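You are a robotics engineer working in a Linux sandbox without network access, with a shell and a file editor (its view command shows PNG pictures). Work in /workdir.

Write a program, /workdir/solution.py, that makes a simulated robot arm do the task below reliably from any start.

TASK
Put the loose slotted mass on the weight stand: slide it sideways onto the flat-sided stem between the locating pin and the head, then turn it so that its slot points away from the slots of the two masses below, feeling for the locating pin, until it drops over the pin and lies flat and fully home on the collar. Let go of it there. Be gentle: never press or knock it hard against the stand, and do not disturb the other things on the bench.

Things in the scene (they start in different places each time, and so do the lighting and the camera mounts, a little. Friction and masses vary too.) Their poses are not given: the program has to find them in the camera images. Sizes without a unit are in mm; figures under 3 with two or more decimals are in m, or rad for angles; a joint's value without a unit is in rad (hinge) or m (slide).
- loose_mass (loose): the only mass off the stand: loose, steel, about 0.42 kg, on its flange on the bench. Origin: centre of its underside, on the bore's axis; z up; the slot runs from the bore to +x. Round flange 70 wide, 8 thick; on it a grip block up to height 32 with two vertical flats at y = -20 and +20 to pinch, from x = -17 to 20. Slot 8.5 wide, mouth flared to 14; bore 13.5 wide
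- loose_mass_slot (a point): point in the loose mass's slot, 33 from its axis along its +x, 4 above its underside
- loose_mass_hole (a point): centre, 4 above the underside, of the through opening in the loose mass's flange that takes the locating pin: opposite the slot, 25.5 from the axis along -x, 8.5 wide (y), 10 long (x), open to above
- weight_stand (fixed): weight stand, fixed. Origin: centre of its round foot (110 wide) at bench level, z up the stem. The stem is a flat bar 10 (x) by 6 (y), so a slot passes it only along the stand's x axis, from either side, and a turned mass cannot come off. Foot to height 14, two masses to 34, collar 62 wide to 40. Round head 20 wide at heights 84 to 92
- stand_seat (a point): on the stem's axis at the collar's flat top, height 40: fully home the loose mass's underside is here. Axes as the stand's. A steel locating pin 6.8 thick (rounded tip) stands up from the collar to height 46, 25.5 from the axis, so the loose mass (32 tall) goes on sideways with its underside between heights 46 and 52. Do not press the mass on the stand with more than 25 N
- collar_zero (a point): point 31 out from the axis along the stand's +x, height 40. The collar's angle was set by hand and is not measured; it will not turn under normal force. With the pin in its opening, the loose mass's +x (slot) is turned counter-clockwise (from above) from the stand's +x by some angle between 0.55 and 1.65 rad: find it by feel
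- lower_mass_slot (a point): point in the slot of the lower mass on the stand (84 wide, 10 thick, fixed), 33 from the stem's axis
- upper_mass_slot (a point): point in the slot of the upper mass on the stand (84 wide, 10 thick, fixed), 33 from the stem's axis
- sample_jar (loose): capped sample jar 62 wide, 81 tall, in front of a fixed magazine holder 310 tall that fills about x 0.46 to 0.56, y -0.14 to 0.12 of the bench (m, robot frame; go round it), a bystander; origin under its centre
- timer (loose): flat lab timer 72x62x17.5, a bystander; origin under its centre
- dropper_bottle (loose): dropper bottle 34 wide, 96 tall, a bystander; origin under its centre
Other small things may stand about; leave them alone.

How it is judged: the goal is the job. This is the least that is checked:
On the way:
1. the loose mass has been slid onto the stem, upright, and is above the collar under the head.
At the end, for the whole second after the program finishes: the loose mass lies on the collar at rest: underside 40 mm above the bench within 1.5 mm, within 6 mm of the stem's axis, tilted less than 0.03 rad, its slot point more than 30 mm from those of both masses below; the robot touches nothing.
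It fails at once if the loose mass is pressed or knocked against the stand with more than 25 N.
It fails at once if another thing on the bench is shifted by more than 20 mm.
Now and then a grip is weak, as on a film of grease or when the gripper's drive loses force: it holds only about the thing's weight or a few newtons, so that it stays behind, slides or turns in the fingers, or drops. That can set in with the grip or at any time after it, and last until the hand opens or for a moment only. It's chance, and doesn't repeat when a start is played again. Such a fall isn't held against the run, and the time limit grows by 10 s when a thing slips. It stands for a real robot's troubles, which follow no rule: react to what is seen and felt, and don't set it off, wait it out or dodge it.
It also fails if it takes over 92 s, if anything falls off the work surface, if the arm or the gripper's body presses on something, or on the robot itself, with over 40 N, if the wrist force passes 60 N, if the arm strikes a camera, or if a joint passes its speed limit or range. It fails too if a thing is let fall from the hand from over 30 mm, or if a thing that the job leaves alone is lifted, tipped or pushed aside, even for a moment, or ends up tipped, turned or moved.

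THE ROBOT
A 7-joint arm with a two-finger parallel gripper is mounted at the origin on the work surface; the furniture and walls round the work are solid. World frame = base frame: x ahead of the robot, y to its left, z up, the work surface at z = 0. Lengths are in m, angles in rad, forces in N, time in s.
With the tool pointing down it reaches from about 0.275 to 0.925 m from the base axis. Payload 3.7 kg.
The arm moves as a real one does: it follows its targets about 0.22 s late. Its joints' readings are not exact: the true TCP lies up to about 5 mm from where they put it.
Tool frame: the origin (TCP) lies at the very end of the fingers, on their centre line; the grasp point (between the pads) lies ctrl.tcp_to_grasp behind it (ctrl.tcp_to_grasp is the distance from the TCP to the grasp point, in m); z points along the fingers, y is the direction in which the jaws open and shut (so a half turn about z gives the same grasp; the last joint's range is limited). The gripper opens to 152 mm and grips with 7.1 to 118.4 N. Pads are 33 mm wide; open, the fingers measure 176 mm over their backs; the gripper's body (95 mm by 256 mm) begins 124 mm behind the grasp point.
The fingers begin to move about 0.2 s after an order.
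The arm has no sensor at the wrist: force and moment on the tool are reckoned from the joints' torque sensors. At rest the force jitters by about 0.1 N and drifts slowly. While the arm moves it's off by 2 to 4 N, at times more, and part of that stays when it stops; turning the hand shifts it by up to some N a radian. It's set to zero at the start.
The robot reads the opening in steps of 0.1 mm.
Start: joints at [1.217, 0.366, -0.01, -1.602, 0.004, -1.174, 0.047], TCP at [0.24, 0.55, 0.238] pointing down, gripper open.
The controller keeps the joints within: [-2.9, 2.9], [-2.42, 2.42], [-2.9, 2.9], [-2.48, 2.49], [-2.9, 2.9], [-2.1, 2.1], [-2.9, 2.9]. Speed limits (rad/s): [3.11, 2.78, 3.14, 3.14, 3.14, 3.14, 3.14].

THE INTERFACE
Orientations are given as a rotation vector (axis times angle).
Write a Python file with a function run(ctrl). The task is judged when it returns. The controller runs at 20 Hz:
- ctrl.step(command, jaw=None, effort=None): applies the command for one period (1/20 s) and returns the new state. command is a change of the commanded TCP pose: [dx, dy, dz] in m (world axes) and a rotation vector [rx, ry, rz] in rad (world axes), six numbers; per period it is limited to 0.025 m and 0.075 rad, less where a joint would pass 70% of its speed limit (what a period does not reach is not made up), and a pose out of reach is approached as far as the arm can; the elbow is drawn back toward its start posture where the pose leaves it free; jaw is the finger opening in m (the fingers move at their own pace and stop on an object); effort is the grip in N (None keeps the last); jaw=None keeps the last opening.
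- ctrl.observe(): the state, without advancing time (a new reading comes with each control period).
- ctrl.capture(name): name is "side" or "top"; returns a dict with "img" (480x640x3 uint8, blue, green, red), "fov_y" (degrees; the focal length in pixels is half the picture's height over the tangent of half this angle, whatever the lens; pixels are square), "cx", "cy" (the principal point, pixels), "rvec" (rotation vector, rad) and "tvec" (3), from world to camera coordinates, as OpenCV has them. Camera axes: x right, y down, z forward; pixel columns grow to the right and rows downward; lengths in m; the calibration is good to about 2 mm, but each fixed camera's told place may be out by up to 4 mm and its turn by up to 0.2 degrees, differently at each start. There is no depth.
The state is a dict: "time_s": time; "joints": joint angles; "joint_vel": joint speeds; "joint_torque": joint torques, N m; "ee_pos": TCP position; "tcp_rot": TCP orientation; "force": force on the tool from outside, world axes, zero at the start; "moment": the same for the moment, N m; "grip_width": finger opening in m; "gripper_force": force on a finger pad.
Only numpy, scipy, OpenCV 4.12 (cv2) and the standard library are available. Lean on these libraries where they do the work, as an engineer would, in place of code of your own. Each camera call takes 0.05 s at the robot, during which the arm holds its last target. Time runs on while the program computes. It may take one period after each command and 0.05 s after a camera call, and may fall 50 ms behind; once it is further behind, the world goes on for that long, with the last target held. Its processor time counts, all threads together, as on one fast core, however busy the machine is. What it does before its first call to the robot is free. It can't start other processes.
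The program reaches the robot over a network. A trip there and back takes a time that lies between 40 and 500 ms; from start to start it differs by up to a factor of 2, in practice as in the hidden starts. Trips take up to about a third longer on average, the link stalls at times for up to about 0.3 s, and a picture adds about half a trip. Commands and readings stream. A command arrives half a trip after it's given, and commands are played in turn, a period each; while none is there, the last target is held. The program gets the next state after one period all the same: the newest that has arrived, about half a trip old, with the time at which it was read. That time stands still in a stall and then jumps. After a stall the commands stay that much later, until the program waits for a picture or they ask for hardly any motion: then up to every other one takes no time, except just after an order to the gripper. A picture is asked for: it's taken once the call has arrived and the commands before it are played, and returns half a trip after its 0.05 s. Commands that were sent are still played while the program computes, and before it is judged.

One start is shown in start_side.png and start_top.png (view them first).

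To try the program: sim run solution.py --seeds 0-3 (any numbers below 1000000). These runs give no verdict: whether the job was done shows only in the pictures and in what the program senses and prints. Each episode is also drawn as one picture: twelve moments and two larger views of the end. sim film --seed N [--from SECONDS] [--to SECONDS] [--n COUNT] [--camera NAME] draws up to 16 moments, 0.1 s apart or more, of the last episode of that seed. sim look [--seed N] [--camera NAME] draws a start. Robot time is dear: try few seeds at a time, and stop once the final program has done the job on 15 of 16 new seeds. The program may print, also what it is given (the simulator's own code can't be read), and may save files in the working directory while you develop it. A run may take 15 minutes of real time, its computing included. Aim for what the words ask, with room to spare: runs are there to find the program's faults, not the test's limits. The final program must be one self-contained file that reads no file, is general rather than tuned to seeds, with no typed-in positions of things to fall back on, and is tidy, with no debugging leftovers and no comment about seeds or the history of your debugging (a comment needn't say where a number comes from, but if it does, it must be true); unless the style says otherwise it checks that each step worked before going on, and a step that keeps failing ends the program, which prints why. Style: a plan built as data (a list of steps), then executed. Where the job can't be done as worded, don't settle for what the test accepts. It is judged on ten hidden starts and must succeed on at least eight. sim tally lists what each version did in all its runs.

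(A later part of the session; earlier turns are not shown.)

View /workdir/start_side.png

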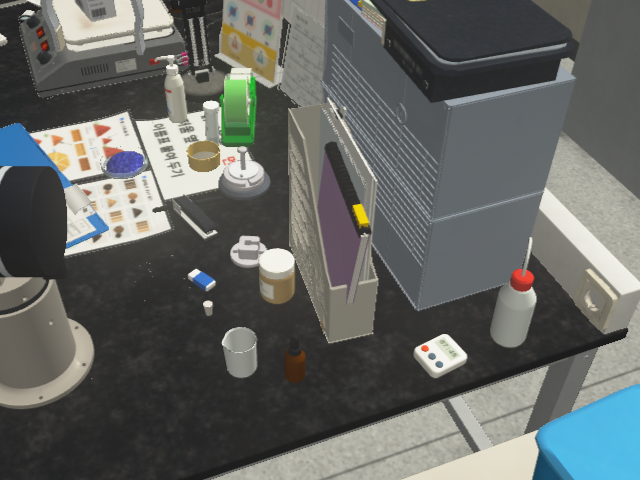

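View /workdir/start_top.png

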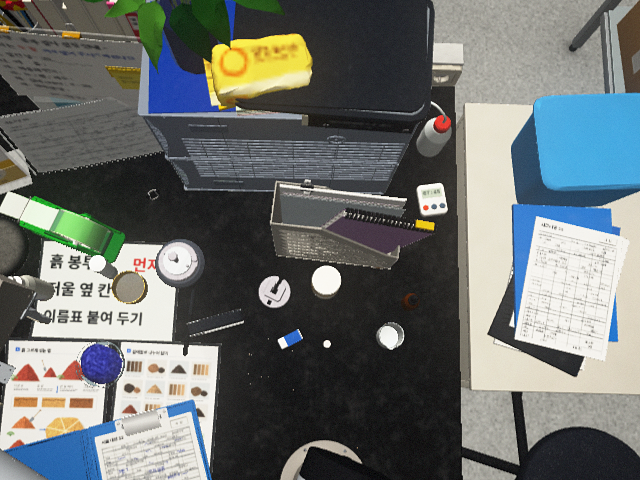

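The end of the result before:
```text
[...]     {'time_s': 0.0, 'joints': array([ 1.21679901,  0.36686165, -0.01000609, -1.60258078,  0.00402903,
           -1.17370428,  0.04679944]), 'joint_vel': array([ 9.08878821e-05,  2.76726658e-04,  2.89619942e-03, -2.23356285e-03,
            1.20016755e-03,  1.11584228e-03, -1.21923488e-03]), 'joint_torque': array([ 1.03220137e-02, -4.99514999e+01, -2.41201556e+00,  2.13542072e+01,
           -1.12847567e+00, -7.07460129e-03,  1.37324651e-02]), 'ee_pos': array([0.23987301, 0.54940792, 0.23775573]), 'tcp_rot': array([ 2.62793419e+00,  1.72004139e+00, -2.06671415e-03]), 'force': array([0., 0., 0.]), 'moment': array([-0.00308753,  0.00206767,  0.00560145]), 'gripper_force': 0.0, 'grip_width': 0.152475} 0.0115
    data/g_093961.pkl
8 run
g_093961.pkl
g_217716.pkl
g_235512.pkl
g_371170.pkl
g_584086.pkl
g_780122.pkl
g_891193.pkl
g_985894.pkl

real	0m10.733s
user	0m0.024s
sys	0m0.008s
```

```bash
cd /workdir; i=0; for n in 217716 985894 235512 584086 780122 371170 891193 093961; do mv data/g_$n.pkl data/s$i.pkl; i=$((i+1)); done
cat > util.py <<'E'
import numpy as np, cv2, pickle
def K(c):
    f=240/np.tan(np.radians(c['fov_y'])/2); return np.array([[f,0,c['cx']],[0,f,c['cy']],[0,0,1]])
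def proj(c,P):
    P=np.asarray(P,float); R=cv2.Rodrigues(c['rvec'])[0]; q=(P@R.T+c['tvec'])@K(c).T; return q[...,:2]/q[...,2:]
def rect(c,x0,x1,y0,y1,z,r):
    X,Y=np.meshgrid(np.arange(x1,x0,-r),np.arange(y1,y0,-r),indexing='ij')
    uv=proj(c,np.stack([X,Y,X*0+z],-1)).astype('f4'); return cv2.remap(c['img'],uv[...,0],uv[...,1],cv2.INTER_CUBIC)
E
python3 - <<'E'
from util import *
o=[]
for i in range(8):
    d=pickle.load(open(f'data/s{i}.pkl','rb'))
    o.append(rect(d['top'][0],.2,.6,-.4,.45,.02,.001))
    for n in('top','side'):
        c=d[n][0];print(-cv2.Rodrigues(c['rvec'])[0].T@c['tvec'], np.std(d[n][0]['img'].astype(float)-d[n][1]['img']))
cv2.imwrite('pics/a.png',np.vstack([np.hstack(o[i:i+2]) for i in range(0,8,2)]))
E
```

View /workdir/pics/a.png

```text
[0.24531579 0.07288931 1.34419038] 3.719571881308492
[ 0.10340971 -0.83785076  0.94509195] 0.6892124265481712
[0.24756558 0.06144375 1.34129462] 3.7473404937490282
[ 0.12093621 -0.83265126  0.96805416] 0.6960736035646319
[0.23208421 0.05487564 1.36792909] 3.8348141201534753
[ 0.12546198 -0.83893601  0.9627875 ] 0.7097983425756872
[0.24756724 0.05432501 1.36326792] 3.706746370843101
[ 0.10306835 -0.84228578  0.95913472] 0.6921852290217216
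[0.24903977 0.06093201 1.33869527] 3.7901767410795393
[ 0.11099392 -0.83068128  0.96911998] 0.6772227303328576
[0.22179966 0.06086002 1.36950695] 3.794916459410009
[ 0.13399725 -0.84182162  0.9518196 ] 0.7537124792180515
[0.23057333 0.04243267 1.36529095] 3.5746947066065675
[ 0.10686518 -0.84555568  0.96891468] 0.7388266353076166
[0.24879114 0.0727288  1.33637476] 3.7872232390767624
[ 0.10528587 -0.8582498   0.93742262] 0.7202859487510224
```

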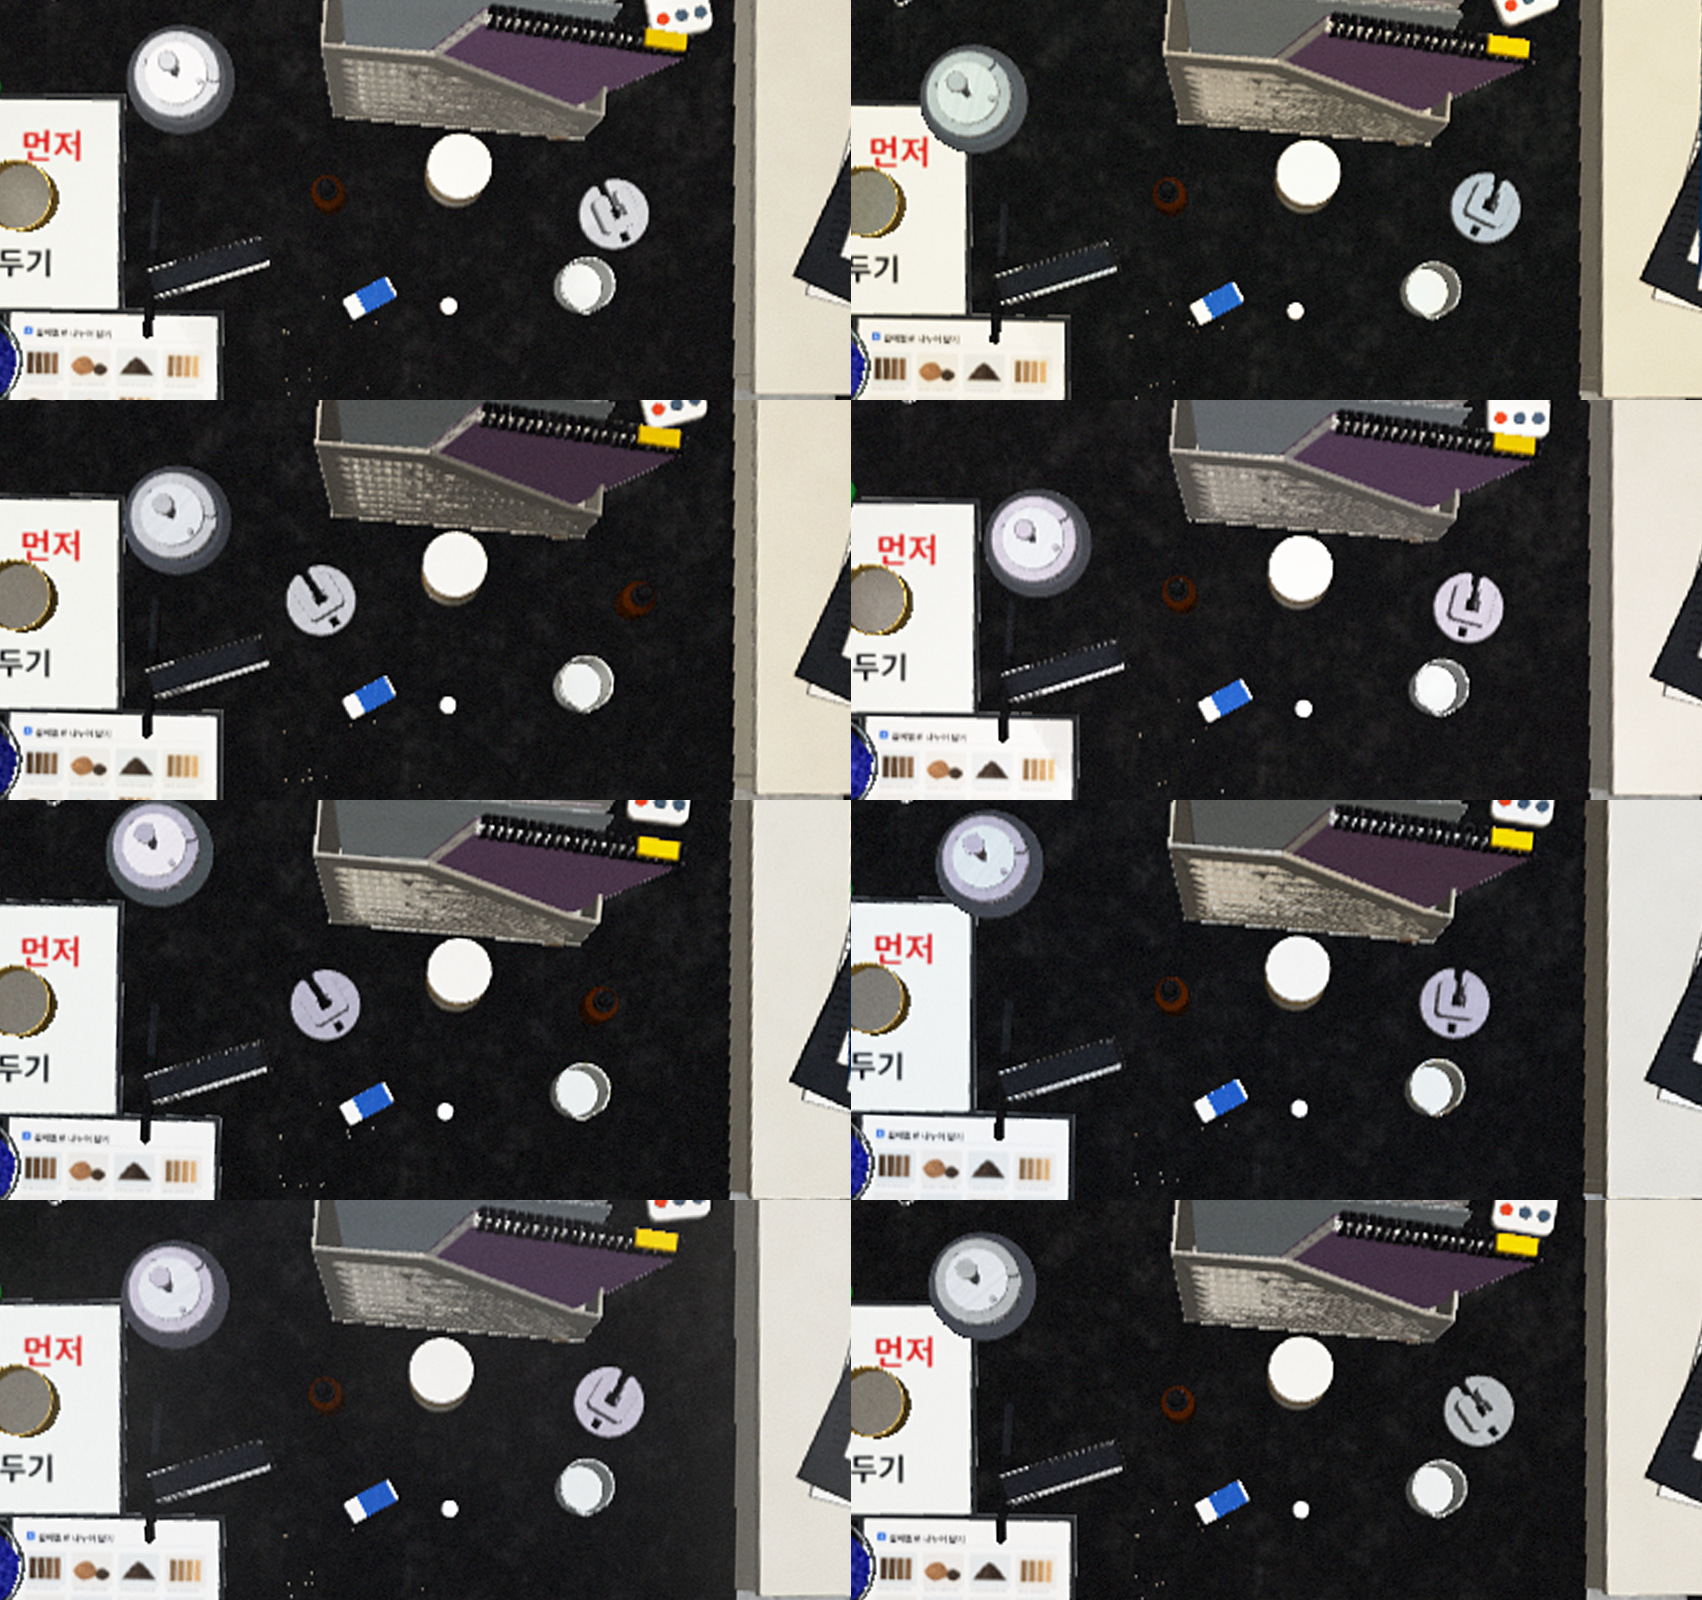

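```bash
cd /workdir; python3 - <<'E'
from util import *
S=[(180,80),(124,98),(178,120),(188,143),(160,53),(139,64),(176,94),(132,88)]
M=[(614,214),(636,208),(321,200),(618,208),(325,204),(604,203),(609,202),(629,210)]
rows=[];rows2=[]
for i in range(8):
    d=pickle.load(open(f'data/s{i}.pkl','rb'))
    for L,rr,z in((S,rows,.04),(M,rows2,.016)):
      r=[]
      for n in('top','side'):
        c=d[n][0]; im=np.mean([k['img'] for k in d[n]],0).astype('u1')
        u,v=proj(c,[.6-L[i][1]/1e3,.45-L[i][0]/1e3,z]).astype(int)
        r.append(cv2.resize(im[v-30:v+30,u-30:u+30],None,fx=8,fy=8,interpolation=cv2.INTER_CUBIC))
      rr.append(np.hstack(r))
cv2.imwrite('pics/a.png',np.vstack([np.hstack(rows[i:i+2]) for i in range(0,8,2)]))
cv2.imwrite('pics/b.png',np.vstack([np.hstack(rows2[i:i+2]) for i in range(0,4,2)]))
E
```

View /workdir/pics/a.png

View /workdir/pics/b.png

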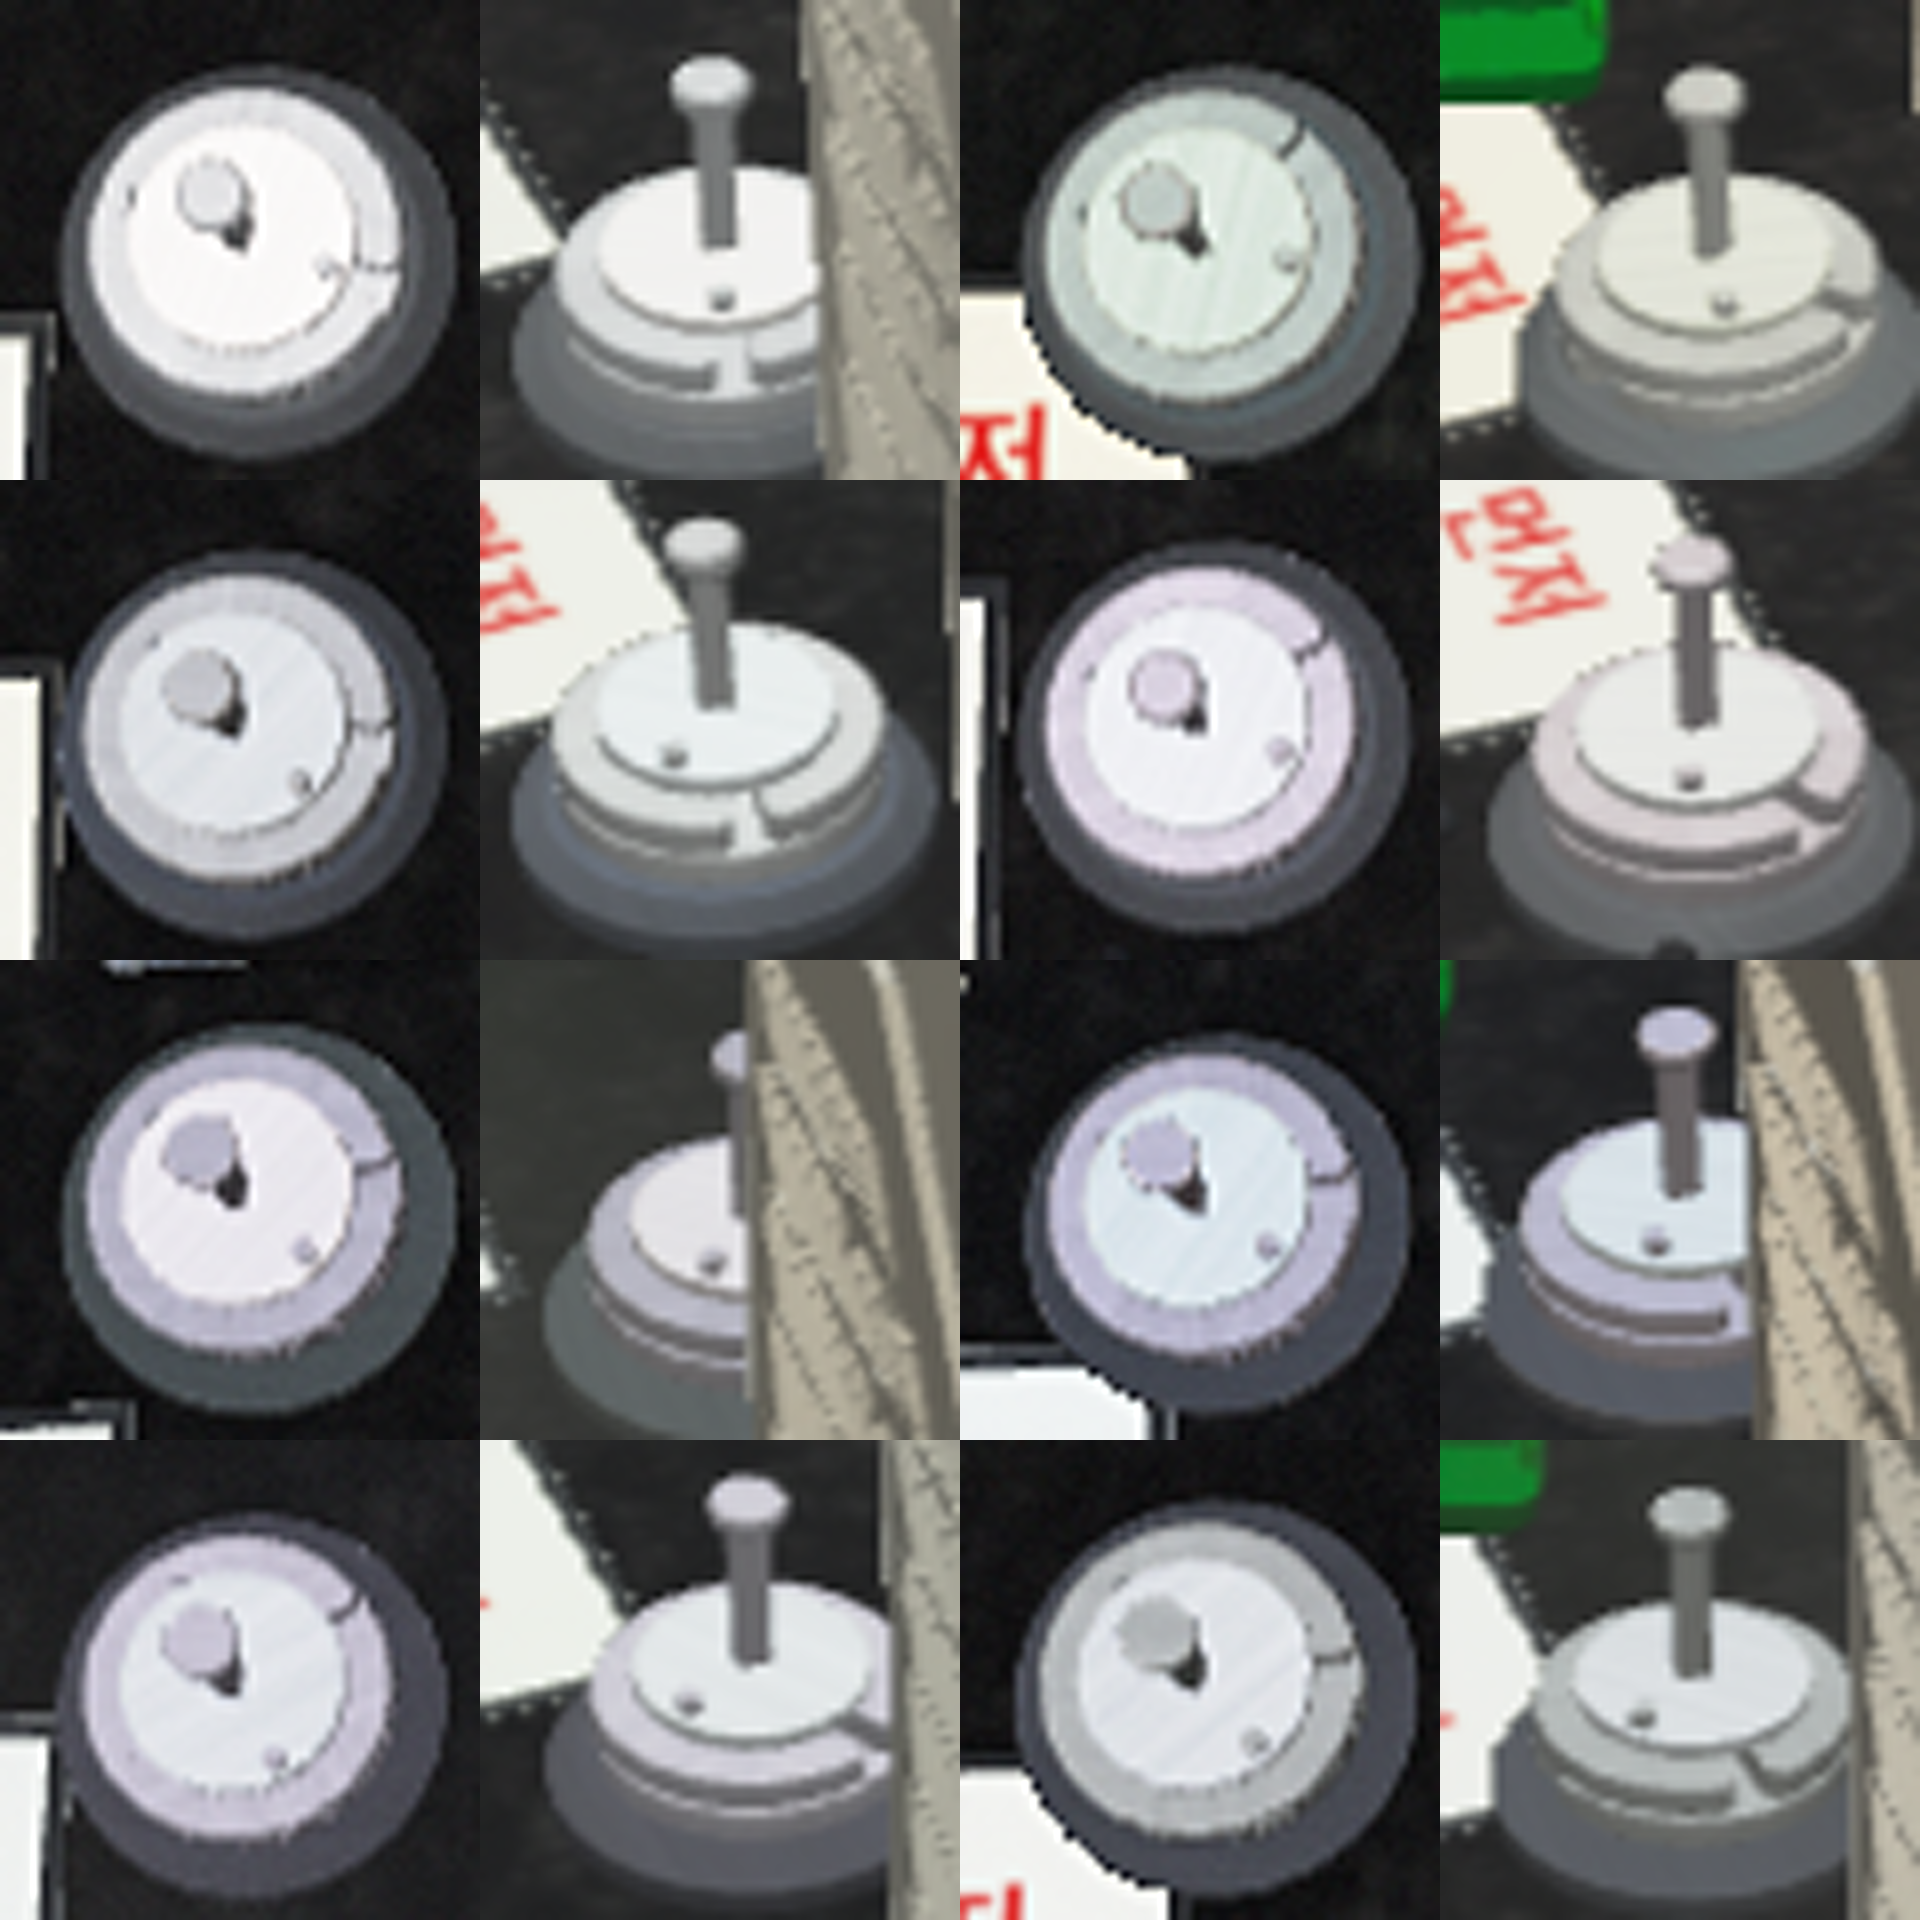

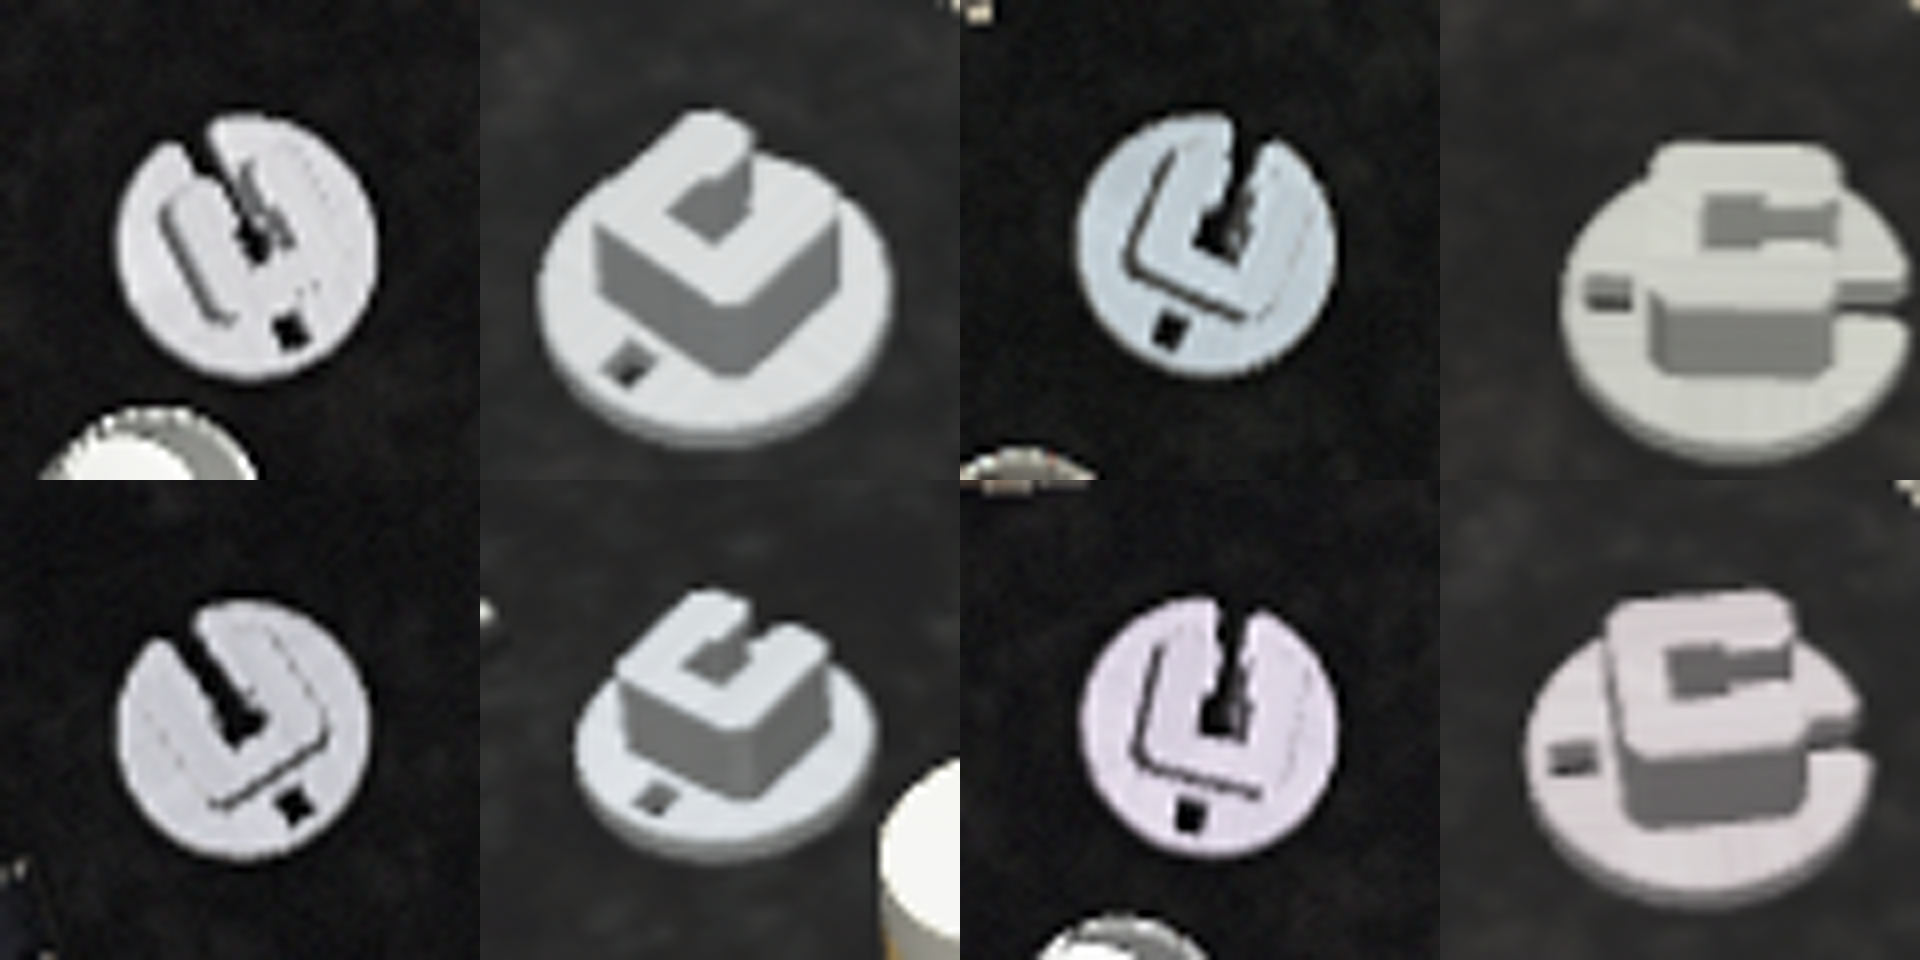

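```bash
cd /workdir; cat > vis.py <<'E'
import cv2, numpy as np
from scipy.optimize import least_squares
from scipy.spatial.transform import Rotation as Rot
MM=1e-3
class View:
    def __init__(s, shots):
        c=shots[0]
        s.bgr=np.mean([k['img'] for k in shots],0,dtype=np.float32)
        s.grey=cv2.cvtColor(s.bgr,cv2.COLOR_BGR2GRAY)
        f=240/np.tan(np.radians(c['fov_y'])/2)
        K=np.array([[f,0,c['cx']],[0,f,c['cy']],[0,0,1]])
        R=Rot.from_rotvec(c['rvec']).as_matrix()
        s.A,s.b,s.eye=K@R,K@c['tvec'],-R.T@c['tvec']
    def project(s,P):
        q=np.asarray(P)@s.A.T+s.b
        return q[...,:2]/q[...,2:]
    def sample(s,P,img=None):
        uv=s.project(P).astype('f4')
        return cv2.remap(s.grey if img is None else img,uv[...,0],uv[...,1],cv2.INTER_LINEAR)
def circle(r,c=(0,0),n=32):
    a=np.arange(n)*2*np.pi/n
    return np.c_[np.cos(a),np.sin(a)]*r*(1+(np.pi/n)**2/3)+c
def rz(a): return Rot.from_rotvec([0,0,a]).as_matrix()
def grid(z,res=.002):
    X,Y=np.meshgrid(np.arange(.2,.72,res),np.arange(-.36,.52,res),indexing='ij')
    return np.stack([X,Y,X*0+z],-1)
def coarse_mass(v):
    G=grid(.008); im=v.sample(G); k=np.arange(-20,21)*2.; X,Y=np.meshgrid(k,k,indexing='ij'); best=(-9,)
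    for a in np.arange(-np.pi,np.pi,np.pi/18):
        x=X*np.cos(a)+Y*np.sin(a); y=Y*np.cos(a)-X*np.sin(a)
        t=(np.hypot(x,y)<35)&~((abs(y)<4.5)&((x>-7)|(abs(x+25.5)<5)))
        t=cv2.GaussianBlur(t.astype('f4'),(0,0),.8)
        s=cv2.matchTemplate(im,t,cv2.TM_CCOEFF_NORMED)
        i,j=np.unravel_index(s.argmax(),s.shape)
        best=max(best,(s[i,j],*G[i+20,j+20,:2],a))
    return best
def coarse_stand(v):
    G=grid(.034); im=v.sample(G); k=np.arange(-25,26)*2.; X,Y=np.meshgrid(k,k,indexing='ij'); r=np.hypot(X,Y)
    s=np.nan_to_num(cv2.matchTemplate(im,(r<42).astype('f4'),cv2.TM_CCOEFF_NORMED,mask=(r<49).astype('f4')),posinf=0)
    i,j=np.unravel_index(s.argmax(),s.shape)
    return s[i,j],*G[i+25,j+25,:2]
E
python3 - <<'E'
from vis import *
import pickle,time
o=[]
for i in range(8):
    d=pickle.load(open(f'data/s{i}.pkl','rb')); v=View(d['top']); t=time.time()
    s=coarse_stand(v);print(np.round(coarse_mass(v),3),np.round(s,3),time.time()-t)
    r=[]
    for w in (v,View(d['side'])):
        u,q=w.project([s[1],s[2],.058]).astype(int)
        r.append(cv2.resize(w.grey[q-14:q+14,u-10:u+10],None,fx=12,fy=12,interpolation=0))
    r.append(np.clip((r[-1]-80)*4,0,255))
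    o.append(np.vstack(r))
cv2.imwrite('pics/a.png',np.hstack(o))
E
```

View /workdir/pics/a.png

```text
[ 0.934  0.388 -0.166  0.349] [0.917 0.524 0.272] 0.07216835021972656
[ 0.924  0.394 -0.186 -0.524] [0.899 0.504 0.33 ] 0.06828045845031738
[0.968 0.402 0.13  0.524] [0.9   0.482 0.276] 0.06549406051635742
[ 0.927  0.394 -0.17  -0.349] [0.917 0.46  0.266] 0.06430411338806152
[0.964 0.398 0.126 0.524] [0.864 0.55  0.292] 0.06692194938659668
[ 0.929  0.398 -0.156 -0.175] [0.889 0.538 0.314] 0.06440186500549316
[ 0.951  0.4   -0.16  -0.524] [0.91  0.508 0.278] 0.06791949272155762
[ 0.907  0.392 -0.18   0.524] [0.883 0.516 0.322] 0.06430816650390625
[ WARN:0@0.877] global loadsave.cpp:1063 imwrite_ Unsupported depth image for selected encoder is fallbacked to CV_8U.
```

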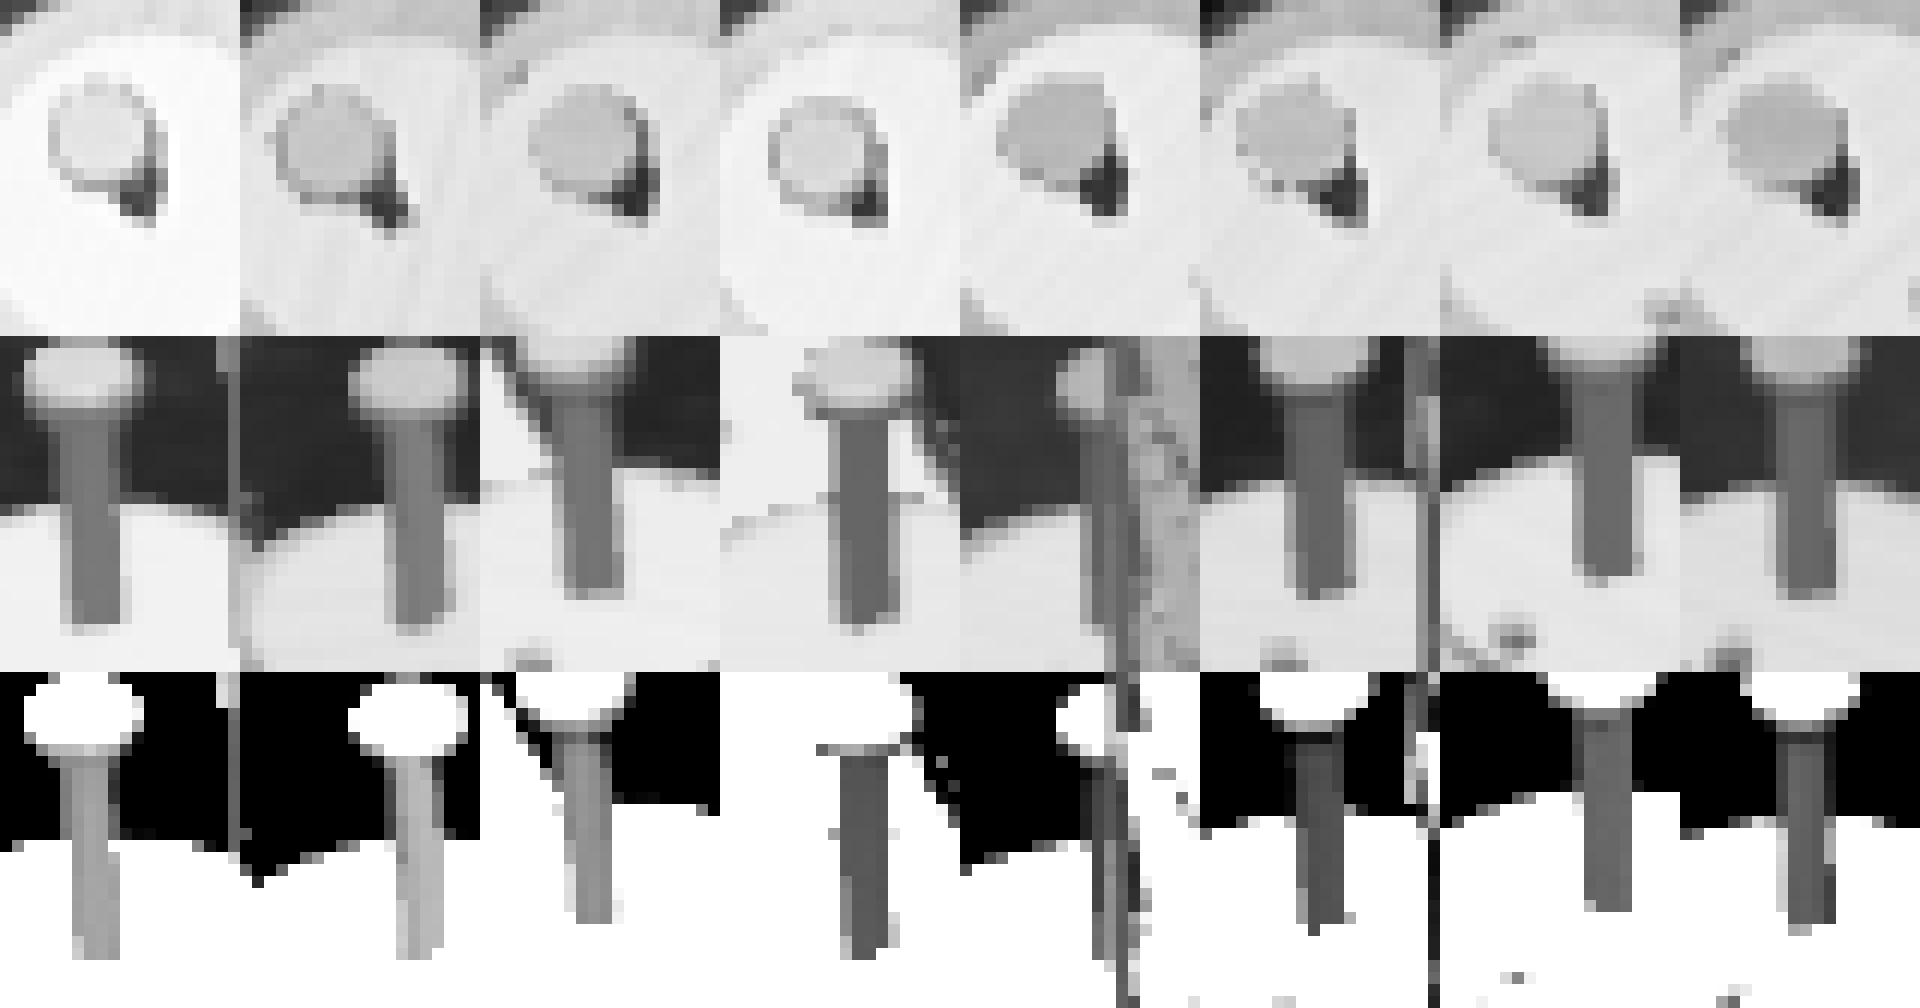

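```bash
cd /workdir; cat >> vis.py <<'E'
def box(x0,x1,y0,y1): return np.array([[x0,y0],[x1,y0],[x1,y1],[x0,y1]],float)
def mirrored(h): h=np.array(h,float); return np.vstack([h,h[::-1]*[1,-1]])
arc=np.linspace(np.arcsin(7/35),np.pi-.08,18)
FLANGE=mirrored([(-6.75,6.75),(6.75,6.75),(6.75,4.25),(29,4.25),*np.c_[35.08*np.cos(arc),35.08*np.sin(arc)]])
BLOCK=mirrored([(-6.75,6.75),(6.75,6.75),(6.75,4.25),(16,4.25),(20,7),(20,17),(17,20),(-14,20),(-17,17)])
MASS=[(FLANGE,0,8,1,2),(box(-30.5,-20.5,-4.25,4.25),8,8,3,3),(BLOCK,8,32,1,2)]
def turned(p,a): return p@rz(a)[:2,:2].T
def stand_model(yaw,pin=None):
    m=[(circle(55),0,8,1,1),(circle(42),14,34,2,3),(circle(31),34,40,4,3),(turned(box(-5,5,-3,3),yaw),40,84,5,5),(circle(10),84,91,6,7)]
    return m
def render(v,model,p,R,roi,ss=8,blur=.35):
    u0,v0,w,h=roi; lab=np.zeros((h*ss,w*ss),'u1'); eye=(v.eye-p)@R/MM
    for out,z0,z1,top,side in model:
        lo,hi=(np.rint(((v.project(np.c_[out,np.full(len(out),z)]*MM@R.T+p)-(u0,v0)+.5)*ss-.5)*16).astype('i4') for z in(z0,z1))
        e=np.roll(out,-1,0)-out; to=eye[:2]-out
        q=np.stack([lo,np.roll(lo,-1,0),np.roll(hi,-1,0),hi],1)
        for k in q[e[:,1]*to[:,0]-e[:,0]*to[:,1]>0]: cv2.fillConvexPoly(lab,k,side,8,4)
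        cv2.fillPoly(lab,[hi],top,8,4)
    n=1+max(max(m[3:]) for m in model)
    C=np.stack([cv2.resize(cv2.compare(lab,k,cv2.CMP_EQ),(w,h),interpolation=cv2.INTER_AREA) for k in range(n)],-1).astype('f4')/255
    return cv2.GaussianBlur(C,(3,3),blur)
def window(v,p,r):
    u,w=np.rint(v.project(p)).astype(int); return (u-r,w-r,2*r+1,2*r+1)
def crop(im,roi): return im[roi[1]:roi[1]+roi[3],roi[0]:roi[0]+roi[2]]
def shade(C,im,mask):
    A=C[mask].astype(float);b=im[mask];w=np.ones(len(b))
    for _ in range(4):
        c=np.linalg.solve((A.T*w)@A+1e-4*np.eye(A.shape[1]),(A.T*w)@b); r=A@c-b; w=1/(1+(r/20)**2)
    return r,c
def fit(fun,x0,steps,it=10):
    x0=np.array(x0,float);steps=np.array(steps)
    f=lambda d:fun(x0+d*steps)
    J=lambda d:np.stack([(f(d+e)-f(d-e))/2 for e in np.eye(len(d))],1)
    s=least_squares(f,np.zeros(len(x0)),J,loss='soft_l1',f_scale=15,max_nfev=it,x_scale=5,xtol=1e-2)
    return x0+s.x*steps,s.fun
E
cat > t1.py <<'E'
from vis import *
import pickle,time
o=[]
np.set_printoptions(suppress=True,precision=3,linewidth=200)
for i in range(8):
    d=pickle.load(open(f'data/s{i}.pkl','rb')); V=[View(d['top']),View(d['side'])]; t=time.time()
    s=coarse_stand(V[0]);m=coarse_mass(V[0]); row=[];row2=[]
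    def show(C,c,im):
        row.append(cv2.resize(np.vstack([im,C@c]),(240,480),interpolation=0))
    for v in V:
        roi=window(v,[m[1],m[2],.012],27); im=crop(v.grey,roi); mask=np.ones(im.shape,bool)
        g=lambda x:render(v,MASS,np.r_[x[:2],0],rz(x[2]),roi)
        x,r=fit(lambda x:shade(g(x),im,mask)[0],m[1:],[.0005,.0005,.02],15)
        print(i,'mass',x*[1e3,1e3,1],np.mean(abs(r))); show(g(x),shade(g(x),im,mask)[1],im)
    for v in V:
        roi=window(v,[s[1],s[2],.045],27); im=crop(v.grey,roi)
        g=lambda x:render(v,stand_model(0),np.r_[x[:2],0],np.eye(3),roi)
        x=s[1:]
        for k in range(2):
            mask=cv2.dilate((g(x)[...,2:].sum(-1)>.5).astype('u1'),np.ones((5,5)))>0
            x,r=fit(lambda x:shade(g(x),im,mask)[0],x,[.0005,.0005])
        show(g(x),shade(g(x),im,mask)[1],im)
        roi=window(v,[*x,.043],5); im=crop(v.grey,roi); mask=np.ones(im.shape,bool)
        ys=np.arange(-1.5,1.6,.1)
        cost=[min(np.sqrt(np.mean(shade(render(v,stand_model(a),np.r_[x+[dx,dy],0],np.eye(3),roi,16),im,mask)[0]**2)) for dx in (-3e-4,0,3e-4) for dy in (-3e-4,0,3e-4)) for a in ys]
        print(i,'stand',x*1e3,round(ys[np.argmin(cost)],2),np.round(cost[5:25],1))
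    o.append(np.vstack(row))
cv2.imwrite('pics/a.png',np.hstack(o).clip(0,255).astype('u1'))
E
time python3 t1.py
```

View /workdir/pics/a.png

```text
0 mass [ 388.032 -166.059    0.428] 11.223433135142079
0 mass [ 383.051 -165.281    0.43 ] 5.3678990859072035
0 stand [523.623 271.683] -0.1 [25.2 24.3 24.3 24.4 24.4 24.2 23.6 23.7 23.8 23.6 23.8 24.5 25.3 26.2 27.  27.5 28.7 28.9 28.2 27.9]
0 stand [517.587 271.087] -0.4 [23.  23.2 22.6 21.  18.7 15.7 12.2 12.7 16.1 18.9 20.8 21.8 22.1 21.7 21.  19.5 17.6 15.2 14.3 15.8]
1 mass [ 394.188 -186.831   -0.437] 5.81711599383697
1 mass [ 398.625 -194.867   -0.433] 5.1770484933346985
1 stand [503.855 330.236] 0.5 [28.1 27.  25.4 25.  25.  25.2 25.1 25.  24.8 24.1 22.7 21.3 19.4 17.1 15.  13.7 14.  15.9 19.3 21.2]
1 stand [508.064 320.938] -0.3 [17.  17.1 16.9 15.7 13.8 11.4  9.1  8.2 10.3 12.6 14.3 14.8 14.8 14.5 13.6 12.  10.1  8.5  8.5 10.9]
2 mass [401.91  130.202   0.553] 4.975092493746748
2 mass [400.198 135.382   0.555] 17.075217274162213
2 stand [482.691 275.415] -0.2 [19.4 18.6 18.  17.4 16.8 16.1 16.  16.  15.8 15.9 16.8 18.1 20.  21.3 21.7 21.8 22.5 23.7 23.6 23.4]
2 stand [480.344 281.981] -0.3 [15.1 15.4 15.1 14.3 12.8 10.7  8.2  7.   8.8 10.9 12.9 14.5 15.5 15.9 15.7 14.8 13.6 12.9 13.4 14.7]
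3 mass [ 394.288 -169.482   -0.259] 6.955138345407676
3 mass [ 395.071 -168.403   -0.253] 5.668275021115808
3 stand [459.29  265.792] 0.4 [25.9 25.2 24.4 23.9 23.6 23.1 22.7 22.  21.1 20.4 19.3 18.6 17.8 17.3 17.1 17.7 18.8 19.9 21.2 22.5]
3 stand [460.659 263.887] -0.3 [16.8 16.6 15.9 14.8 13.6 11.7  9.   8.   8.8 11.1 11.9 12.6 13.  13.1 12.7 12.4 11.5 10.5 11.9 15.9]
4 mass [397.17  125.656   0.558] 4.461337338458585
4 mass [398.427 118.083   0.545] 8.668201203672277
4 stand [550.821 292.947] 0.1 [23.2 21.4 21.1 21.1 21.2 20.9 20.4 19.7 18.7 18.1 17.3 17.  17.2 18.7 21.3 24.4 28.3 30.5 29.6 29.2]
4 stand [552.546 285.867] -1.1 [29.4 29.5 29.7 29.9 30.1 29.9 29.8 30.1 30.3 30.1 29.9 29.8 29.7 29.7 29.6 29.8 29.6 29.5 29.9 30.2]
5 mass [ 399.181 -155.629   -0.137] 6.210058026712694
5 mass [ 398.634 -154.831   -0.125] 5.0480643934072695
5 stand [538.938 314.097] 0.2 [22.7 21.7 21.5 21.5 20.9 20.4 20.  19.4 18.6 17.6 16.6 15.8 15.6 15.8 17.1 19.5 22.9 24.8 24.  24. ]
5 stand [537.7   317.029] -0.2 [15.  14.7 14.1 13.6 12.6 11.6 11.4 11.4 11.1 11.8 12.2 12.3 12.5 12.8 12.8 12.7 12.6 12.9 15.2 17.3]
6 mass [ 400.124 -160.664   -0.542] 4.576672392988137
6 mass [ 404.156 -156.43    -0.535] 4.777040370864004
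6 stand [508.315 277.402] 0.0 [18.5 17.2 16.6 16.3 15.9 15.2 14.4 13.4 12.1 10.6  9.3  9.3 10.7 12.8 14.8 17.1 19.3 21.6 21.6 21.7]
6 stand [514.786 282.796] -0.3 [18.2 18.5 18.5 17.3 14.7 11.6  9.1  8.4 10.4 13.1 15.4 16.4 16.7 16.8 16.1 14.7 13.4 13.  14.4 17.9]
7 mass [ 391.17  -180.134    0.593] 6.701472305149365
7 mass [ 389.433 -177.269    0.592] 4.85130391042466
7 stand [516.47  321.322] 0.0 [19.4 18.5 17.9 17.3 16.8 16.1 15.9 15.5 14.6 13.9 13.7 14.3 16.2 17.8 19.2 20.9 23.1 25.3 27.1 26.4]
7 stand [515.871 324.2  ] -0.3 [12.3 12.2 11.8 11.3 10.7 10.8  9.8  9.2 10.  10.2 10.9 11.9 12.7 13.  12.9 13.  13.1 12.7 12.9 15.1]

real	0m8.482s
user	0m8.878s
sys	0m0.159s
```

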